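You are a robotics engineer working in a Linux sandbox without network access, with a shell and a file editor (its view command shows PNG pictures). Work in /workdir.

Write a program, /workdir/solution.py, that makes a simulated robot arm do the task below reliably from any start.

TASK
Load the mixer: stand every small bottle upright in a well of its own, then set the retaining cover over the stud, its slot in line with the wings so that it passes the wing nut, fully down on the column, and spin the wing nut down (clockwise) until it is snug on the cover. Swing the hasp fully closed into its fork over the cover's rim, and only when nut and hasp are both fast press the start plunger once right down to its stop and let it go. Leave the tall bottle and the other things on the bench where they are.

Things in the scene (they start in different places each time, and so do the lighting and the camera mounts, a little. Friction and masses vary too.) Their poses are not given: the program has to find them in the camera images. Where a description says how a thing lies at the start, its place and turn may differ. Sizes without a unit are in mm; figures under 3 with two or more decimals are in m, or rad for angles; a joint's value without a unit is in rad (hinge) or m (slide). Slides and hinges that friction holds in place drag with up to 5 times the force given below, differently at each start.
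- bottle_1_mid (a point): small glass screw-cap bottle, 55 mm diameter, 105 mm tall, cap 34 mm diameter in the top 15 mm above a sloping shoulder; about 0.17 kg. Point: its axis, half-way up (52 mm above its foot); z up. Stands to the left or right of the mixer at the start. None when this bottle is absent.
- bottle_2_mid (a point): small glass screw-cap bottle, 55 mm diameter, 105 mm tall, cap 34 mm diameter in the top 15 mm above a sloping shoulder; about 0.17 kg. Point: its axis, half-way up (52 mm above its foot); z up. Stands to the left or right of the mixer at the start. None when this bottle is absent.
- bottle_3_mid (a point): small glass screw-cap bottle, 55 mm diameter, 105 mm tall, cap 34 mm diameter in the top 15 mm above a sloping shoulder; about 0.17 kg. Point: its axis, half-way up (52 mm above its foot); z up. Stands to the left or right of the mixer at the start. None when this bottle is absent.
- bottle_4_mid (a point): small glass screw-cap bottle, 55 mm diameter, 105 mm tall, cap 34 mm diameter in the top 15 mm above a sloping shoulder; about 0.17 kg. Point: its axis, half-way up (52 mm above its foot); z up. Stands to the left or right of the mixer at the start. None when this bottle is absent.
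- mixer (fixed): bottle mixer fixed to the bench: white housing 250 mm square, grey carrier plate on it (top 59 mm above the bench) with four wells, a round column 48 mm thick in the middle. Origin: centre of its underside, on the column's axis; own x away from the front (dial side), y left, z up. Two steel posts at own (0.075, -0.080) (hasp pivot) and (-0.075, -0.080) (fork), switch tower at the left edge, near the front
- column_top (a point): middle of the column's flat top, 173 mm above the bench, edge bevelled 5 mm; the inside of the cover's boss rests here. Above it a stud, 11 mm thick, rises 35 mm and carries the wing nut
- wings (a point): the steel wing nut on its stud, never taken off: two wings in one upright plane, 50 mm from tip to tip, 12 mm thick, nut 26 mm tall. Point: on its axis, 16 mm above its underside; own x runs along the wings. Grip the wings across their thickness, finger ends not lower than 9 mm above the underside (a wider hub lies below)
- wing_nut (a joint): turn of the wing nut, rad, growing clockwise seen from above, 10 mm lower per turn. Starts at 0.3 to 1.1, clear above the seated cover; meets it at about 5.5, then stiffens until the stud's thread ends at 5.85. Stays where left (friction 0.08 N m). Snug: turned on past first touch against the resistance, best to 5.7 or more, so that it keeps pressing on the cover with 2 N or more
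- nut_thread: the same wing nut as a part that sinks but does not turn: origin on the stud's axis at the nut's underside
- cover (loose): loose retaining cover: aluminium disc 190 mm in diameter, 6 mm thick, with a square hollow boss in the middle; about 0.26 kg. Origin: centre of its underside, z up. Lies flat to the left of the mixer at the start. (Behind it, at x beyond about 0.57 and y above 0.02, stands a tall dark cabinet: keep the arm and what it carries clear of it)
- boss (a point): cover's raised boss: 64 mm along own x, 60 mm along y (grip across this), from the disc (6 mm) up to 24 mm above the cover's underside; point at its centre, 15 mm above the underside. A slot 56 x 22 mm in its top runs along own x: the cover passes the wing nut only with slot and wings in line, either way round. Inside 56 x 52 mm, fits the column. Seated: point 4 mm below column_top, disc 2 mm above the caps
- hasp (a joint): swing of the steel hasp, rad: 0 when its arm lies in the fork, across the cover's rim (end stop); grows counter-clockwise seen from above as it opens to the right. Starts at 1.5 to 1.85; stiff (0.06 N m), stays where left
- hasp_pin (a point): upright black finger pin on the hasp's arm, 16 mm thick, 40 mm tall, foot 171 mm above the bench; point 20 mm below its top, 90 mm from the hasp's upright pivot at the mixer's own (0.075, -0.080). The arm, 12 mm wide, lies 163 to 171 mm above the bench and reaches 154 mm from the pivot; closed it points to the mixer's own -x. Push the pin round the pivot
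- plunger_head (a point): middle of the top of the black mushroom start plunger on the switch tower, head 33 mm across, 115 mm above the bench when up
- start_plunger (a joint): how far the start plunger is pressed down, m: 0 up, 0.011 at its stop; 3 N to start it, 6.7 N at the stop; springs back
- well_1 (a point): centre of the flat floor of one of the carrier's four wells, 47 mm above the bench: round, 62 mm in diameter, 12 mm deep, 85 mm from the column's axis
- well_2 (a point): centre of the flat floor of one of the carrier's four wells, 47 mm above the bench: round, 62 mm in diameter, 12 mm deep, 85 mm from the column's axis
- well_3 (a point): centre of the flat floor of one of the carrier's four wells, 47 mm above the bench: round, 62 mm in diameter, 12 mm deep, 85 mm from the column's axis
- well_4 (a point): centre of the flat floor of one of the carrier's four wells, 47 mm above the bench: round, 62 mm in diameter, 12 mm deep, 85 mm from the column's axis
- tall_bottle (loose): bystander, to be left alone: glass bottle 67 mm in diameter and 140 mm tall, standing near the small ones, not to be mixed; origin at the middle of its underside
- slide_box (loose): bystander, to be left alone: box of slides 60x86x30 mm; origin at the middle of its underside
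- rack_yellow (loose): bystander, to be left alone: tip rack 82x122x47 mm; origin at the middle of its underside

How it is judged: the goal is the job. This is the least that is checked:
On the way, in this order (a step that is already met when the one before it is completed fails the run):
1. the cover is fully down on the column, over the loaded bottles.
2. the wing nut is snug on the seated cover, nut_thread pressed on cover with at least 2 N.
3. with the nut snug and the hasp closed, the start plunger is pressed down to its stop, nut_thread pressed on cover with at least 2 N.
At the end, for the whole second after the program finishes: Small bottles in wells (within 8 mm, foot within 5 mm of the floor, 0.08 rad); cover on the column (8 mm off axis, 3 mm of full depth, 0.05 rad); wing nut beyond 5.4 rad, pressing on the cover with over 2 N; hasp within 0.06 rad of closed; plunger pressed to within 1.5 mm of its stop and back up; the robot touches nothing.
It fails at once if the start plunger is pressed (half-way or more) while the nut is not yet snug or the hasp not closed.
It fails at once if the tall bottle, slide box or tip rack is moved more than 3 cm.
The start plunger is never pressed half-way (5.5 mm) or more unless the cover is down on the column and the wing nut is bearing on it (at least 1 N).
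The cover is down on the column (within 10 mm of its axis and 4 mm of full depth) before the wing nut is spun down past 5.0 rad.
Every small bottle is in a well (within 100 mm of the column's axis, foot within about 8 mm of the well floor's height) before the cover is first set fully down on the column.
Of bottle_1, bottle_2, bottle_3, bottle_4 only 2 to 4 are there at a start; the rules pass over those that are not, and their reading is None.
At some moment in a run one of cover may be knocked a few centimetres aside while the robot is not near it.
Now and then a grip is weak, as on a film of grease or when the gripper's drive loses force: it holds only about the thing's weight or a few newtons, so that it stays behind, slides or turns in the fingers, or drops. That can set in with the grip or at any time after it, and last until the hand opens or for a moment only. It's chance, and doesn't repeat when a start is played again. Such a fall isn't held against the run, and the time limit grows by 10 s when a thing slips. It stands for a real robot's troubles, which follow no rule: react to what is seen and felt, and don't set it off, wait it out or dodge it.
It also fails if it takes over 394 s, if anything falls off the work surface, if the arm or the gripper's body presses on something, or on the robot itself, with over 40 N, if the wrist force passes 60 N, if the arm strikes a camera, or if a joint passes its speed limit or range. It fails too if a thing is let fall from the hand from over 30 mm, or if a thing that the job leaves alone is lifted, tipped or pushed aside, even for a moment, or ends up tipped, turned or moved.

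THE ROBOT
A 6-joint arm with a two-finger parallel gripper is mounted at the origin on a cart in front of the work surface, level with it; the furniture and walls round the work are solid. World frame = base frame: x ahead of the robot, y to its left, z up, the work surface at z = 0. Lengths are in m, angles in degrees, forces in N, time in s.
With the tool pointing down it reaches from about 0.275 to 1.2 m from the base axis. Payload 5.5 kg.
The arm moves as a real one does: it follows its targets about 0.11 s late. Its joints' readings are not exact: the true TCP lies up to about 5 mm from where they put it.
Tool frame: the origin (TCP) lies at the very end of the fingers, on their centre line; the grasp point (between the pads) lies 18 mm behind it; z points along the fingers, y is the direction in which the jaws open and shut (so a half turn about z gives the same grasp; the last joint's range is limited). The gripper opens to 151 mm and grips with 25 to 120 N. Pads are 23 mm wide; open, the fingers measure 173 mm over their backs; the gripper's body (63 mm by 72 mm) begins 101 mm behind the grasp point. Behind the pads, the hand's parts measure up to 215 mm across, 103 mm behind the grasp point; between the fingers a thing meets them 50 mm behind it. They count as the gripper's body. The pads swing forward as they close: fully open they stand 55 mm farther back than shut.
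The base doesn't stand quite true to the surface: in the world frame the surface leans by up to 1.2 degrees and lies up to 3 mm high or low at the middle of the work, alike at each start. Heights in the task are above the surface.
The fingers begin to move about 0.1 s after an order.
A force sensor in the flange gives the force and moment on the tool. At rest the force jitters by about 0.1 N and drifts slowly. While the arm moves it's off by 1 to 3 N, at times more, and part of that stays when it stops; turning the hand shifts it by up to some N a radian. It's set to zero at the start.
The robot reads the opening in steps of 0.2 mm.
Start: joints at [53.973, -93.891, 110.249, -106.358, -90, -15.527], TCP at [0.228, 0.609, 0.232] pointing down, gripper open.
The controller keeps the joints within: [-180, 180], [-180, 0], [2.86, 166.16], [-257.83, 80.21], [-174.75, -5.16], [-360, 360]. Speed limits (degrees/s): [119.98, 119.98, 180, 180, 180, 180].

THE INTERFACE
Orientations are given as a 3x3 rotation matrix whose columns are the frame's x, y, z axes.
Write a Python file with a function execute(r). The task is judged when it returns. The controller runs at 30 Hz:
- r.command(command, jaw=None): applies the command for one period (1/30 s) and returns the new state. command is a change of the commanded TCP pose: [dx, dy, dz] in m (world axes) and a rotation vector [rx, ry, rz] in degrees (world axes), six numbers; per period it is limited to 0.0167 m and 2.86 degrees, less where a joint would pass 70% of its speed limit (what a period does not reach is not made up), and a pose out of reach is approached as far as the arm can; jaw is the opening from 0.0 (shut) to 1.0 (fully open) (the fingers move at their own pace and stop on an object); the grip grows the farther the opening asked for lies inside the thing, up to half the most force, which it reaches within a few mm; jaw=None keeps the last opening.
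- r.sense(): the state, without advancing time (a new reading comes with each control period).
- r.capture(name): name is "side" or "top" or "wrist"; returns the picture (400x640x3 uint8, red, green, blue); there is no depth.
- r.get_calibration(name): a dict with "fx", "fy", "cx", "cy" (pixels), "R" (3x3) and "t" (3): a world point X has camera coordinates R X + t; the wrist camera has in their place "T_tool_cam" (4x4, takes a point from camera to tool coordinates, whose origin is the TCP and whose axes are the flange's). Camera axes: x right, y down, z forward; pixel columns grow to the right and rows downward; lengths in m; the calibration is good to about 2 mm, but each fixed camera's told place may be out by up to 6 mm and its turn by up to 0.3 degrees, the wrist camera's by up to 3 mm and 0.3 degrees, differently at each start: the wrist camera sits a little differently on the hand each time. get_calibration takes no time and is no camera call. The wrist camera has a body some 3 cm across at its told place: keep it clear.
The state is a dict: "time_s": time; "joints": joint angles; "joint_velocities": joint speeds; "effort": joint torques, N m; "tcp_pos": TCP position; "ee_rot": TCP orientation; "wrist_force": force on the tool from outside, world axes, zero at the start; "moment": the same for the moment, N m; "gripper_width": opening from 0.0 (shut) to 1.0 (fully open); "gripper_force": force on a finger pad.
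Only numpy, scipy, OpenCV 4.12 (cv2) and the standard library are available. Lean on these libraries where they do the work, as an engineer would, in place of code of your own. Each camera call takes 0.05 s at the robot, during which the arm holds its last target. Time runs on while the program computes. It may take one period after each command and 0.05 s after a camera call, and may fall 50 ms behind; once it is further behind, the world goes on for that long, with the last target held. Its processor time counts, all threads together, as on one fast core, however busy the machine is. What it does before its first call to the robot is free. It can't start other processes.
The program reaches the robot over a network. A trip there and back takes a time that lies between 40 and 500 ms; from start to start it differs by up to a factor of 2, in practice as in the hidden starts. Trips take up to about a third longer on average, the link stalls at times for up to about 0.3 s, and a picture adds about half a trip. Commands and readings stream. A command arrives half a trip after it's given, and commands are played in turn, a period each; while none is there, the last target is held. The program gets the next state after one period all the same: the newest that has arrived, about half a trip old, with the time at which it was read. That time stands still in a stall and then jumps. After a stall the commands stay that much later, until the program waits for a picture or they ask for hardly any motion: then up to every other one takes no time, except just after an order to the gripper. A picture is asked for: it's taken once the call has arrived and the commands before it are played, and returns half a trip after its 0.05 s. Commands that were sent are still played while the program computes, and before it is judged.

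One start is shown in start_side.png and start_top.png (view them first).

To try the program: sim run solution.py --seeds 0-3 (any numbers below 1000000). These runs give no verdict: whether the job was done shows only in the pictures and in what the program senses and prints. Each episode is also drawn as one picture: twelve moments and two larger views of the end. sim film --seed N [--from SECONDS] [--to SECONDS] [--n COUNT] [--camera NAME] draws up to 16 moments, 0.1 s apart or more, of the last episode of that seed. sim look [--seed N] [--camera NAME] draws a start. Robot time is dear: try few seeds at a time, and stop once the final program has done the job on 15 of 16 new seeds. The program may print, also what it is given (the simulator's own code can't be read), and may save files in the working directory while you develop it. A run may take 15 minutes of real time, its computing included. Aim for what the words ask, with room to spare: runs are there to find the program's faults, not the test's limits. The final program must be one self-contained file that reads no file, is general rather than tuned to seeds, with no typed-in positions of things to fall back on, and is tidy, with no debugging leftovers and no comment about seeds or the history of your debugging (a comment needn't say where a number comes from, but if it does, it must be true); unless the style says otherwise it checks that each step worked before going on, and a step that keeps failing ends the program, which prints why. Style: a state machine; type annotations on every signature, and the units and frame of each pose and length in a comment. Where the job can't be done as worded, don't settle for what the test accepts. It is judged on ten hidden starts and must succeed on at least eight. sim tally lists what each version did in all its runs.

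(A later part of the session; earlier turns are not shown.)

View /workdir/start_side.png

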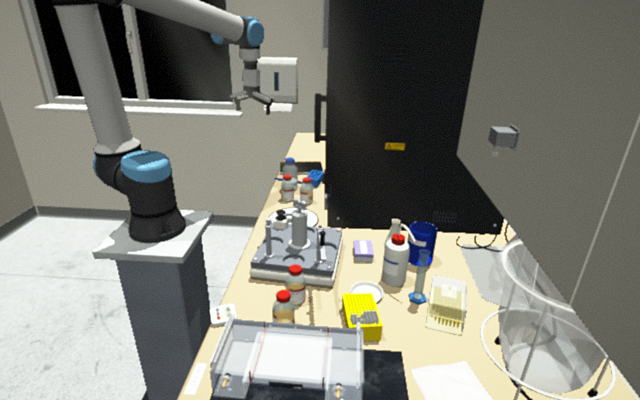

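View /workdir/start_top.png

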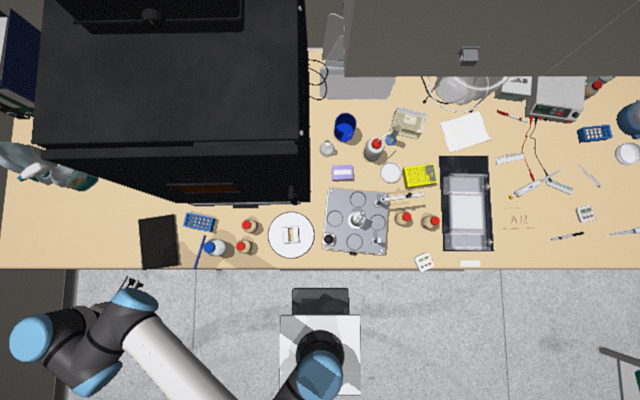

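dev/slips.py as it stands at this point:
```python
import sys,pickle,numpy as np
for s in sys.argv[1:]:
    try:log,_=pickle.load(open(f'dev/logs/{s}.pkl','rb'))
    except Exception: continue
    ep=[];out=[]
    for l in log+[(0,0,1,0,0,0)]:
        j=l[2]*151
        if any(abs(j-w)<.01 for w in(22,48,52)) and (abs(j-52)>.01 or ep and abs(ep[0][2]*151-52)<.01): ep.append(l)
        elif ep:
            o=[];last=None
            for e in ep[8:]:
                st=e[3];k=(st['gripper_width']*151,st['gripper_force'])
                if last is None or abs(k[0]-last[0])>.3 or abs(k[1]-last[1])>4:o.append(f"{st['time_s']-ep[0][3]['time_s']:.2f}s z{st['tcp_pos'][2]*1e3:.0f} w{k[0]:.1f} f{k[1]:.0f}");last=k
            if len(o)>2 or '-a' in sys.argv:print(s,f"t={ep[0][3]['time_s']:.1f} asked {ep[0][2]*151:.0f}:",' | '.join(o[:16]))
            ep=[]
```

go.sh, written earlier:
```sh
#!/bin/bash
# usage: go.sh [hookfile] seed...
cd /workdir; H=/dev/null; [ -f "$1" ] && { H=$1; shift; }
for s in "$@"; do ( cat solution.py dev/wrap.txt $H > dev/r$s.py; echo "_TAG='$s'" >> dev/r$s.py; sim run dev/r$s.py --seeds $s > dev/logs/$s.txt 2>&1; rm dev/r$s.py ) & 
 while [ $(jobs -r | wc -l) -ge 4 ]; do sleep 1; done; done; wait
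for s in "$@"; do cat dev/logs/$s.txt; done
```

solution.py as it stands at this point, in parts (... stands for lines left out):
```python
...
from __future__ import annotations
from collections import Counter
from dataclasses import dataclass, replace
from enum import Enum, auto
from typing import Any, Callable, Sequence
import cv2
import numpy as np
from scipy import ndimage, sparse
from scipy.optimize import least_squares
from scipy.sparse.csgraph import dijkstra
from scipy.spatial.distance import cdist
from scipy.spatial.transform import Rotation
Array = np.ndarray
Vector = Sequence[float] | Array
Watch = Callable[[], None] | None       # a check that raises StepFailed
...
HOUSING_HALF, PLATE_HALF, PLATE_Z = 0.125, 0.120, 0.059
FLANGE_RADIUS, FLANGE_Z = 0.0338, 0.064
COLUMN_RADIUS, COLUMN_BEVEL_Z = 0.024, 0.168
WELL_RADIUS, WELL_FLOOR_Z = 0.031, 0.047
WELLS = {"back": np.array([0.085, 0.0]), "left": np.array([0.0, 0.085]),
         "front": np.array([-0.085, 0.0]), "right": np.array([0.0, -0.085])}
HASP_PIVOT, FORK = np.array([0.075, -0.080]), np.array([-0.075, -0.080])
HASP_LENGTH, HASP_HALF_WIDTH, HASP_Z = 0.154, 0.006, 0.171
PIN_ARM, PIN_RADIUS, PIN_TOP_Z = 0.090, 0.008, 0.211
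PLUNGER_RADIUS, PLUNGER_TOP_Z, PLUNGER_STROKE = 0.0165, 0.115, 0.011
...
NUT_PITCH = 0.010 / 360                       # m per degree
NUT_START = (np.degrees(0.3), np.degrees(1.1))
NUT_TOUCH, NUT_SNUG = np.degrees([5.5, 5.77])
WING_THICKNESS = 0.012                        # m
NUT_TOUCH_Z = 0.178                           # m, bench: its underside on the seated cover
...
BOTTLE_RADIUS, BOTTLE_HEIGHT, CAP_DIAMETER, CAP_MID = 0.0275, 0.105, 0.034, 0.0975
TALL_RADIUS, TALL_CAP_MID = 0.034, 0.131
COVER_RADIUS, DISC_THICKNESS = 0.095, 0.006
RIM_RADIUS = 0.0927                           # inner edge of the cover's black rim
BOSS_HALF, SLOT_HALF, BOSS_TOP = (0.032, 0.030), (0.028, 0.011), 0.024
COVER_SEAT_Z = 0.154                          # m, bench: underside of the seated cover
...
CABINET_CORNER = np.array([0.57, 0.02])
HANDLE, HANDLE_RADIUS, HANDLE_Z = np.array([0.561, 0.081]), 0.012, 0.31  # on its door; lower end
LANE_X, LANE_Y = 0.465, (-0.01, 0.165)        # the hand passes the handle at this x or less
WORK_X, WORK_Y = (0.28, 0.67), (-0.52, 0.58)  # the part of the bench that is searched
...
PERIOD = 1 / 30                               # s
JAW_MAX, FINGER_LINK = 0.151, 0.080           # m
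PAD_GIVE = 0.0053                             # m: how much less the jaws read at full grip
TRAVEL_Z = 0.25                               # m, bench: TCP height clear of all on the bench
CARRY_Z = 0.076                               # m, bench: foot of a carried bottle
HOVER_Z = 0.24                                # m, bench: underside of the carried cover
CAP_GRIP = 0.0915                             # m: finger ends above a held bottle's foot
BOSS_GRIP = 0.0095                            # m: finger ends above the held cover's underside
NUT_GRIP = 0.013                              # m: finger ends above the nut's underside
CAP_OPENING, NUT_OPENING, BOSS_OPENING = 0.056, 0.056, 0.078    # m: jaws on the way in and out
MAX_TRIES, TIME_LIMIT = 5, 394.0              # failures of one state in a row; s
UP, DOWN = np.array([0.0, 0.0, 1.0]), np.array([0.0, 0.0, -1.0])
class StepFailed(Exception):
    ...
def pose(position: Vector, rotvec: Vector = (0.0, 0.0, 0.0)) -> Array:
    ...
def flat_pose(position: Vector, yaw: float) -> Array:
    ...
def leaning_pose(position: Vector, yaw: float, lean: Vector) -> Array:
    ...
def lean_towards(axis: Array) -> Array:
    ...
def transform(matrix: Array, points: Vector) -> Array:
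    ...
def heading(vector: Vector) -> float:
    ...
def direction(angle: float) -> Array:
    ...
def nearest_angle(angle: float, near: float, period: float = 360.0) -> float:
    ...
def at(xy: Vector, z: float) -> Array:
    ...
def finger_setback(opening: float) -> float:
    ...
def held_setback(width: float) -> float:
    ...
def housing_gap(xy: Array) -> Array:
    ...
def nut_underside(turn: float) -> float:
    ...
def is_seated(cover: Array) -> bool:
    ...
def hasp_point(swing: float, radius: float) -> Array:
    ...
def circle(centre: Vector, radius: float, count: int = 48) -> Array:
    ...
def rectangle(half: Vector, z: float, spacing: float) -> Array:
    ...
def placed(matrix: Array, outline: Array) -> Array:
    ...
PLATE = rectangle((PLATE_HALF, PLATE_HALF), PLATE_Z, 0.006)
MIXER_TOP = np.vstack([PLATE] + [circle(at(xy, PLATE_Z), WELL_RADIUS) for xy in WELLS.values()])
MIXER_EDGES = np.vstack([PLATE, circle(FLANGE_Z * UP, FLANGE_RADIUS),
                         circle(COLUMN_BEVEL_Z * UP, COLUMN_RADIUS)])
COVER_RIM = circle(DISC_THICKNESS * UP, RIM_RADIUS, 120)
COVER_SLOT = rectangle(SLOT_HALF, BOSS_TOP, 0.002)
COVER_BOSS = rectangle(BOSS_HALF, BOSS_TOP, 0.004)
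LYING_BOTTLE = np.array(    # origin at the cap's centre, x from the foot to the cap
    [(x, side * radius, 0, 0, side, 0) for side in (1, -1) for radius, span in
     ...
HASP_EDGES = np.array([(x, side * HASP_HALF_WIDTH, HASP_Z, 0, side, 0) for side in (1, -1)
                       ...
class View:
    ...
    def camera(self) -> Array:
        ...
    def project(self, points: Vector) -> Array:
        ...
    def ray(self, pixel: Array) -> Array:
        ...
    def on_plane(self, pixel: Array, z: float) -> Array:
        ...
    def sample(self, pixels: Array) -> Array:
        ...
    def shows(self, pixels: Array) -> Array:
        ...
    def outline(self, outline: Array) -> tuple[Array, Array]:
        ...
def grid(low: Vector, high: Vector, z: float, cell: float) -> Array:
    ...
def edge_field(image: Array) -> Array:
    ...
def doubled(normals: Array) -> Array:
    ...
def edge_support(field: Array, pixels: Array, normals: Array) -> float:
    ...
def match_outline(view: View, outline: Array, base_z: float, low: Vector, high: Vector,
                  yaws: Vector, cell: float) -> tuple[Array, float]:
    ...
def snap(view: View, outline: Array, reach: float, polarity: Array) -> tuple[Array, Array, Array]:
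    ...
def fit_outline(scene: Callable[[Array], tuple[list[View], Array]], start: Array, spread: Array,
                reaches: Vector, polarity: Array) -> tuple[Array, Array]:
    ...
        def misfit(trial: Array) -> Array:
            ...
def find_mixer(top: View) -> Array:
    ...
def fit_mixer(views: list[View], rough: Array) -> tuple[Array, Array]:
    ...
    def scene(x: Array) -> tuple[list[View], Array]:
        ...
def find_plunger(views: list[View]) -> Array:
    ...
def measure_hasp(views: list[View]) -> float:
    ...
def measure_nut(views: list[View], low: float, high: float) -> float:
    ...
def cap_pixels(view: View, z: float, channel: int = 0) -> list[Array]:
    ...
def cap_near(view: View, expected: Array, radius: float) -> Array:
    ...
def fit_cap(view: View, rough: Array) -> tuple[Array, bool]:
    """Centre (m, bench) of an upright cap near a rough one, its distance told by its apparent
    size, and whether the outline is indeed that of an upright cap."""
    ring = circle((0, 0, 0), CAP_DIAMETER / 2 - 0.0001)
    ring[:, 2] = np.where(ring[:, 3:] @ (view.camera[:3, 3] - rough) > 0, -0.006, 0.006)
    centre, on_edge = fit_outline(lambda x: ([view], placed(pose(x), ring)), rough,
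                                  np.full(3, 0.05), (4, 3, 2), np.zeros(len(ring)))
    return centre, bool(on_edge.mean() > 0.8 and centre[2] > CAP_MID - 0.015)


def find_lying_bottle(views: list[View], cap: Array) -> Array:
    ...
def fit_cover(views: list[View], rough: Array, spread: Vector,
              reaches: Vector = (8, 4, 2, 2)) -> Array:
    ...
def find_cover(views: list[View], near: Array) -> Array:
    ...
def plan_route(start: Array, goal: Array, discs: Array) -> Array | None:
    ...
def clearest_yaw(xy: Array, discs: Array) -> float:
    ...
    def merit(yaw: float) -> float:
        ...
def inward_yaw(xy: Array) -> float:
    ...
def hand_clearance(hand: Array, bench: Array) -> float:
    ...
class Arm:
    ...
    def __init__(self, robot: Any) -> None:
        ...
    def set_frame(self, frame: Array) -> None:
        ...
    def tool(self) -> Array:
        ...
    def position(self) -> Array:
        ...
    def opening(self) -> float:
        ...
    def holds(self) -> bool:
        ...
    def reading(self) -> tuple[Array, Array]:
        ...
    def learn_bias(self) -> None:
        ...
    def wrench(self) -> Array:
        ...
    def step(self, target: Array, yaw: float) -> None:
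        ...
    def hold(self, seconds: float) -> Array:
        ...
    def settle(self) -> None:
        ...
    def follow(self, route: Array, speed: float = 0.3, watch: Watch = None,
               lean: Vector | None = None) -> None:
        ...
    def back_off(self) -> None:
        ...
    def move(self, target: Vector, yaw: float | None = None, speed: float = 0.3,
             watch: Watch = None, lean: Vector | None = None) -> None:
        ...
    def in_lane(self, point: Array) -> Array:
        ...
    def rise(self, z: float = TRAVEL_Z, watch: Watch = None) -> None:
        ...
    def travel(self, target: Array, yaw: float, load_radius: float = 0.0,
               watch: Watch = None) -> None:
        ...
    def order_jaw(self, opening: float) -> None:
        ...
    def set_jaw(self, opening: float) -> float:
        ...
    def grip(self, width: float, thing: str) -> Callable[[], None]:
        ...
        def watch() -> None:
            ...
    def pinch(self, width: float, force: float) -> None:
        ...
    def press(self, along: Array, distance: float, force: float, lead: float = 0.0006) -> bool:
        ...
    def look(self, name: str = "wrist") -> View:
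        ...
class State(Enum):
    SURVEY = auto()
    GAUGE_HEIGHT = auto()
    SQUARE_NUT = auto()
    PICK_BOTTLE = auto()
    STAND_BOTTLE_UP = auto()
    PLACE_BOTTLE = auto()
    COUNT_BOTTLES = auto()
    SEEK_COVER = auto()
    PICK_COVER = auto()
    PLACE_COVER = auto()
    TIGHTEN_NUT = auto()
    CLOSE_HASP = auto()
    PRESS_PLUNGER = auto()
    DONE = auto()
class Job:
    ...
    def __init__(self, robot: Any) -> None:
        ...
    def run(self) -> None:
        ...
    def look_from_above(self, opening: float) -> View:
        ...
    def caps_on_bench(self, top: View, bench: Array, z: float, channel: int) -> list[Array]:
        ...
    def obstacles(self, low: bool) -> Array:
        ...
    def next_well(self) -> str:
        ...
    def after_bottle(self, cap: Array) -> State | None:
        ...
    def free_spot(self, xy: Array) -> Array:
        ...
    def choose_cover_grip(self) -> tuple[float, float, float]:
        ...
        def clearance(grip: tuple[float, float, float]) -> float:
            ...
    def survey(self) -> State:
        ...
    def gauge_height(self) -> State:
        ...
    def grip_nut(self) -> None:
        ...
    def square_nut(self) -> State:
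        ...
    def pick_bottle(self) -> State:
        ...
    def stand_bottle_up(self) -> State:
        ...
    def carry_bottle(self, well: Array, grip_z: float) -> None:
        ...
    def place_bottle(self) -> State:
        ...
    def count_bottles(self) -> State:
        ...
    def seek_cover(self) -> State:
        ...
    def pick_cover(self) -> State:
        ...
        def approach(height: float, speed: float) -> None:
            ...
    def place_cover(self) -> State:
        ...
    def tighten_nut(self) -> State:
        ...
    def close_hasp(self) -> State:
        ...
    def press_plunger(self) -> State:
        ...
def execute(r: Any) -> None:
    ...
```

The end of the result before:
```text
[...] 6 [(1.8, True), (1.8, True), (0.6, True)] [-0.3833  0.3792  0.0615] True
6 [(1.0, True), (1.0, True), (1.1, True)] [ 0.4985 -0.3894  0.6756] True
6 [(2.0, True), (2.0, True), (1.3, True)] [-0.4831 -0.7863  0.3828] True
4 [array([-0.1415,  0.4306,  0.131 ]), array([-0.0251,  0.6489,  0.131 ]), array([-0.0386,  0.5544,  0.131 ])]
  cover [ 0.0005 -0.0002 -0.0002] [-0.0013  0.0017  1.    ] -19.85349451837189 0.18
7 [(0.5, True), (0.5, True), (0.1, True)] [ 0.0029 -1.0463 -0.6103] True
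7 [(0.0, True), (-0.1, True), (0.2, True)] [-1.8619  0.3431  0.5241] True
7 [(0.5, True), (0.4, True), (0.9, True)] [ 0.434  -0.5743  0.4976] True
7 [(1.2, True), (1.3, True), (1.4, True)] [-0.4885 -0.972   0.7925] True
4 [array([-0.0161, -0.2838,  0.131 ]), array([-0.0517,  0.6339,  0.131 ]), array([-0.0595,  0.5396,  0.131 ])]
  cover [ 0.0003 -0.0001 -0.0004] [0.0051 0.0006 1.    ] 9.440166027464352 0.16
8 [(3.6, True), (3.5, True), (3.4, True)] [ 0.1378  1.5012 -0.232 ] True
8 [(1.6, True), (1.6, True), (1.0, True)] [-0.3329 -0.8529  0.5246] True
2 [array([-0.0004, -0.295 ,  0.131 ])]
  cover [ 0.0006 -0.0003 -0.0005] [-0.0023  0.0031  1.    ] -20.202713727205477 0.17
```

```bash
cd /workdir; sed -i 's|CAP_DIAMETER / 2 - 0.0001)|CAP_DIAMETER / 2)|' solution.py
python3 - <<'E'
s=open('dev/wrap.txt').read()
s=s.replace("""    _pk.dump((w.log,views),open('/workdir/dev/logs/%s.pkl'%_TAG,'wb'))""","").replace("""    except Exception: print(_tb.format_exc())
""","""    except Exception: print(_tb.format_exc())
    finally: _pk.dump((w.log,views),open('/workdir/dev/logs/%s.pkl'%_TAG,'wb'))
""")
open('dev/wrap.txt','w').write(s)
E
time dev/go.sh 2 5 9 10 | grep -v "^1 run"; python3 dev/slips.py 2 5 9 10
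```

```text
seed 2: ran (190.01 s, 1.29 s of it while the program computed)
  peaks (forces smoothed over 0.04 s; joint_speed as a share of its limit): {'wrist_N': 24.55, 'joint_speed': 0.45}
  printed:
       0.0 s  SURVEY
      17.8 s  GAUGE_HEIGHT
      24.5 s  SQUARE_NUT
      30.2 s  PICK_BOTTLE
      38.3 s  PLACE_BOTTLE
    slide 0.00018505320784859003 foot 0.04601138710184863 0.028768103448275864
    in well [-0.0001  0.0004 -0.0013]
      51.6 s  PICK_BOTTLE
      59.6 s  PLACE_BOTTLE
    slide 0.0005074373192150428 foot 0.045941497684597765 0.029210689655172414
    in well [ 0.0005  0.     -0.0013]
      74.7 s  PICK_BOTTLE
      82.3 s  PLACE_BOTTLE
    slide 0.00802498462754253 foot 0.04634223534586451 0.027219051724137935
    in well [-0.0008 -0.0018 -0.0008]
      96.3 s  COUNT_BOTTLES
     101.8 s  SEEK_COVER
    cover from above [-0.0365  0.2148  0.    ] 0.8279088735580444
     103.1 s  PICK_COVER
    cover [-0.0336  0.2135  0.0006] [ 0.0014 -0.0077  1.    ] -159.69388247895236 -180 0.016 0
     115.5 s  PICK_COVER
    cover [-0.0794  0.2307  0.0006] [ 0.0004 -0.0054  1.    ] -159.72968382841103 -180.0 0.0 0.0
     126.1 s  PLACE_COVER
    held [-0.0004  0.      0.2394] [-0.0008  0.008   1.    ]
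    seat 0.15259660219126125
    seated [ 0.0003 -0.0004  0.1525] [0.0007 0.0062 1.    ]
     147.9 s  TIGHTEN_NUT
    nut 330.68873385392357 328.68873385392357 0.3384626996274599 0.0958333773196627
     164.7 s  CLOSE_HASP
    hasp True -0.5
     178.9 s  PRESS_PLUNGER
    plunger True 0.10444823209905649
    Mixer loaded, fastened and started.
    END 188.5 plunger [-0.085   0.1029] tall [-0.0781 -0.1936] frame [ 0.5161 -0.1518  0.0005] -6.100106748108923
seed 2 drawn, picture: /workdir/pics/film_19_2.png
seed 5: ran (194.77 s, 1.38 s of it while the program computed)
  peaks (forces smoothed over 0.04 s; joint_speed as a share of its limit): {'wrist_N': 24.72, 'joint_speed': 0.48}
  printed:
       0.0 s  SURVEY
      17.0 s  GAUGE_HEIGHT
      22.4 s  SQUARE_NUT
      27.4 s  PICK_BOTTLE
      35.1 s  PLACE_BOTTLE
              failed: the bottle has slipped
      36.2 s  COUNT_BOTTLES
      42.2 s  PICK_BOTTLE
      50.3 s  PLACE_BOTTLE
    slide -0.00014137393686755595 foot 0.04604018381469324 0.028768103448275864
    in well [-0.0007  0.0001 -0.0013]
      63.7 s  PICK_BOTTLE
      70.1 s  PLACE_BOTTLE
    slide -0.000573855164131748 foot 0.04557666693825241 0.029210689655172414
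    in well [ 0.0001  0.0002 -0.002 ]
      82.4 s  PICK_BOTTLE
      90.1 s  PLACE_BOTTLE
    slide 0.0005760617482009067 foot 0.04633278932340856 0.02898939655172414
    in well [-0.0006  0.0003 -0.0009]
     103.4 s  COUNT_BOTTLES
     108.7 s  SEEK_COVER
    cover from above [0.0069 0.2323 0.    ] 0.6406022906303406
     109.8 s  PICK_COVER
    cover [0.0054 0.2356 0.0005] [ 0.0099 -0.0117  0.9999] -148.78536577582202 -180 0.016 8
     122.6 s  PICK_COVER
    cover [-0.0779  0.2348  0.0006] [ 0.0074 -0.0063  1.    ] -148.88347478047766 -180.0 0.0 0.0
     133.1 s  PLACE_COVER
    held [-0.0002 -0.0001  0.2394] [-0.0061  0.0106  0.9999]
    seat 0.15265680715379398
    seated [ 0.0002 -0.0004  0.1526] [-0.0001  0.0008  1.    ]
     153.0 s  TIGHTEN_NUT
    nut 330.8554005205902 327.8554005205902 0.306353288277588 0.0978976458856681
     170.5 s  CLOSE_HASP
    hasp True -0.5
     183.7 s  PRESS_PLUNGER
    plunger True 0.10439382788887161
    Mixer loaded, fastened and started.
    END 193.2083 plunger [-0.085   0.1028] tall [-0.1582  0.5071] frame [ 0.5271 -0.1365  0.0003] -3.477859997828291
seed 5 drawn, picture: /workdir/pics/film_18_5.png
seed 9: ran (209.58 s, 1.18 s of it while the program computed)
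  peaks (forces smoothed over 0.04 s; joint_speed as a share of its limit): {'wrist_N': 23.79, 'joint_speed': 0.47}
  printed:
       0.0 s  SURVEY
      18.3 s  GAUGE_HEIGHT
      26.0 s  SQUARE_NUT
      31.7 s  PICK_BOTTLE
      39.1 s  PLACE_BOTTLE
    slide -0.0007785873587153047 foot 0.04613178856032038 0.028768103448275864
    in well [-0.0003  0.0003 -0.001 ]
      53.4 s  PICK_BOTTLE
      61.7 s  PLACE_BOTTLE
    slide 0.00030413846720625526 foot 0.04634770847993311 0.028768103448275864
    in well [ 0.0003 -0.0001 -0.0008]
      77.0 s  PICK_BOTTLE
      84.8 s  PLACE_BOTTLE
    slide 0.0003741459347794407 foot 0.046388570464376666 0.028768103448275864
    in well [-0.0006 -0.0003 -0.0005]
     100.9 s  PICK_BOTTLE
     110.8 s  PLACE_BOTTLE
    slide 0.000654324667437256 foot 0.046637432634279524 0.028546810344827585
    in well [-0.0006  0.0009 -0.    ]
     126.0 s  COUNT_BOTTLES
     131.5 s  SEEK_COVER
    cover from above [-0.095   0.2156  0.    ] 0.8614956736564636
     132.9 s  PICK_COVER
    cover [-0.0969  0.2187 -0.001 ] [-0.0028  0.0008  1.    ] -195.6785409806861 -180.0 0.0 0.0
     143.9 s  PLACE_COVER
    held [-0.0006  0.0006  0.2406] [-0.0012 -0.0002  1.    ]
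    seat 0.15236765317445958
    seated [ 0.0003 -0.0004  0.1518] [-0.0003  0.0028  1.    ]
     167.2 s  TIGHTEN_NUT
    nut 330.85540052059025 332.85540052059025 0.3068147224930922 0.09351374300976247
     183.9 s  CLOSE_HASP
    hasp True 0.0
     198.1 s  PRESS_PLUNGER
    plunger True 0.10439552936942992
    Mixer loaded, fastened and started.
    END 207.9917 plunger [-0.0849  0.1028] tall [-0.0579 -0.2845] frame [ 0.5283 -0.1521  0.0004] 3.3043197305478667
seed 9 drawn, picture: /workdir/pics/film_16_9.png
seed 10: stopped at 179.92 s: the arm or the gripper's body pressed on something with over 40 N (arm wrist2 on gel_imager_c13) (179.92 s, 3.39 s of it while the program computed)
  peaks (forces smoothed over 0.04 s; joint_speed as a share of its limit): {'wrist_N': 22.64, 'joint_speed': 0.47}
  printed:
       0.0 s  SURVEY
              failed: 6 red and 1 blue caps are to be seen
      19.8 s  SURVEY
              failed: 6 red and 1 blue caps are to be seen
      43.5 s  SURVEY
              failed: 6 red and 1 blue caps are to be seen
      67.2 s  SURVEY
      89.5 s  GAUGE_HEIGHT
      95.9 s  SQUARE_NUT
     101.8 s  PICK_BOTTLE
     110.0 s  PLACE_BOTTLE
    slide -0.0003156169085305194 foot 0.04578934314992261 0.029210689655172414
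    in well [-0.0001  0.0003 -0.0017]
     124.3 s  PICK_BOTTLE
     132.7 s  PLACE_BOTTLE
    slide 0.000935334810897609 foot 0.045535987124656896 0.028546810344827585
    in well [ 0.0004 -0.0003 -0.0011]
     149.0 s  PICK_BOTTLE
     157.5 s  PLACE_BOTTLE
    slide 0.0005078726708032943 foot 0.045821699829735774 0.02898939655172414
    in well [-0.0005 -0.0008 -0.0009]
     175.1 s  PICK_BOTTLE
seed 10 drawn, picture: /workdir/pics/film_17_10.png
2 t=37.9 asked 22: 0.29s z90 w32.5 f10 | 0.31s z91 w32.1 f15 | 0.35s z91 w31.4 f25 | 0.38s z91 w30.8 f33 | 0.42s z91 w30.1 f43 | 0.45s z91 w29.0 f61
2 t=82.0 asked 22: 0.27s z88 w29.4 f52 | 0.31s z88 w28.8 f62 | 1.01s z123 w28.8 f54 | 1.02s z125 w27.2 f66
5 t=34.9 asked 22: 0.27s z91 w28.8 f62 | 0.33s z91 w29.7 f52 | 0.38s z91 w31.9 f17 | 0.43s z91 w32.1 f12 | 0.71s z101 w32.1 f6 | 0.74s z104 w31.0 f7 | 0.77s z107 w23.7 f0 | 0.81s z111 w22.1 f0
9 t=38.7 asked 22: 0.27s z91 w30.5 f36 | 0.30s z91 w30.1 f44 | 0.33s z91 w28.8 f62
9 t=61.4 asked 22: 0.27s z89 w31.0 f31 | 0.30s z89 w30.3 f40 | 0.33s z89 w29.4 f52 | 0.36s z89 w28.8 f61
9 t=110.5 asked 22: 0.30s z88 w30.3 f39 | 0.33s z88 w29.9 f42 | 0.35s z88 w28.5 f60
10 t=109.6 asked 22: 0.28s z91 w30.8 f39 | 0.33s z91 w30.1 f49 | 0.38s z91 w29.2 f62
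10 t=132.4 asked 22: 0.28s z89 w30.8 f33 | 0.31s z89 w30.1 f41 | 0.35s z89 w28.8 f61
10 t=157.2 asked 22: 0.28s z88 w30.8 f34 | 0.32s z88 w30.1 f44 | 0.35s z88 w29.0 f61

real	8m4.077s
user	0m2.710s
sys	0m1.950s
```

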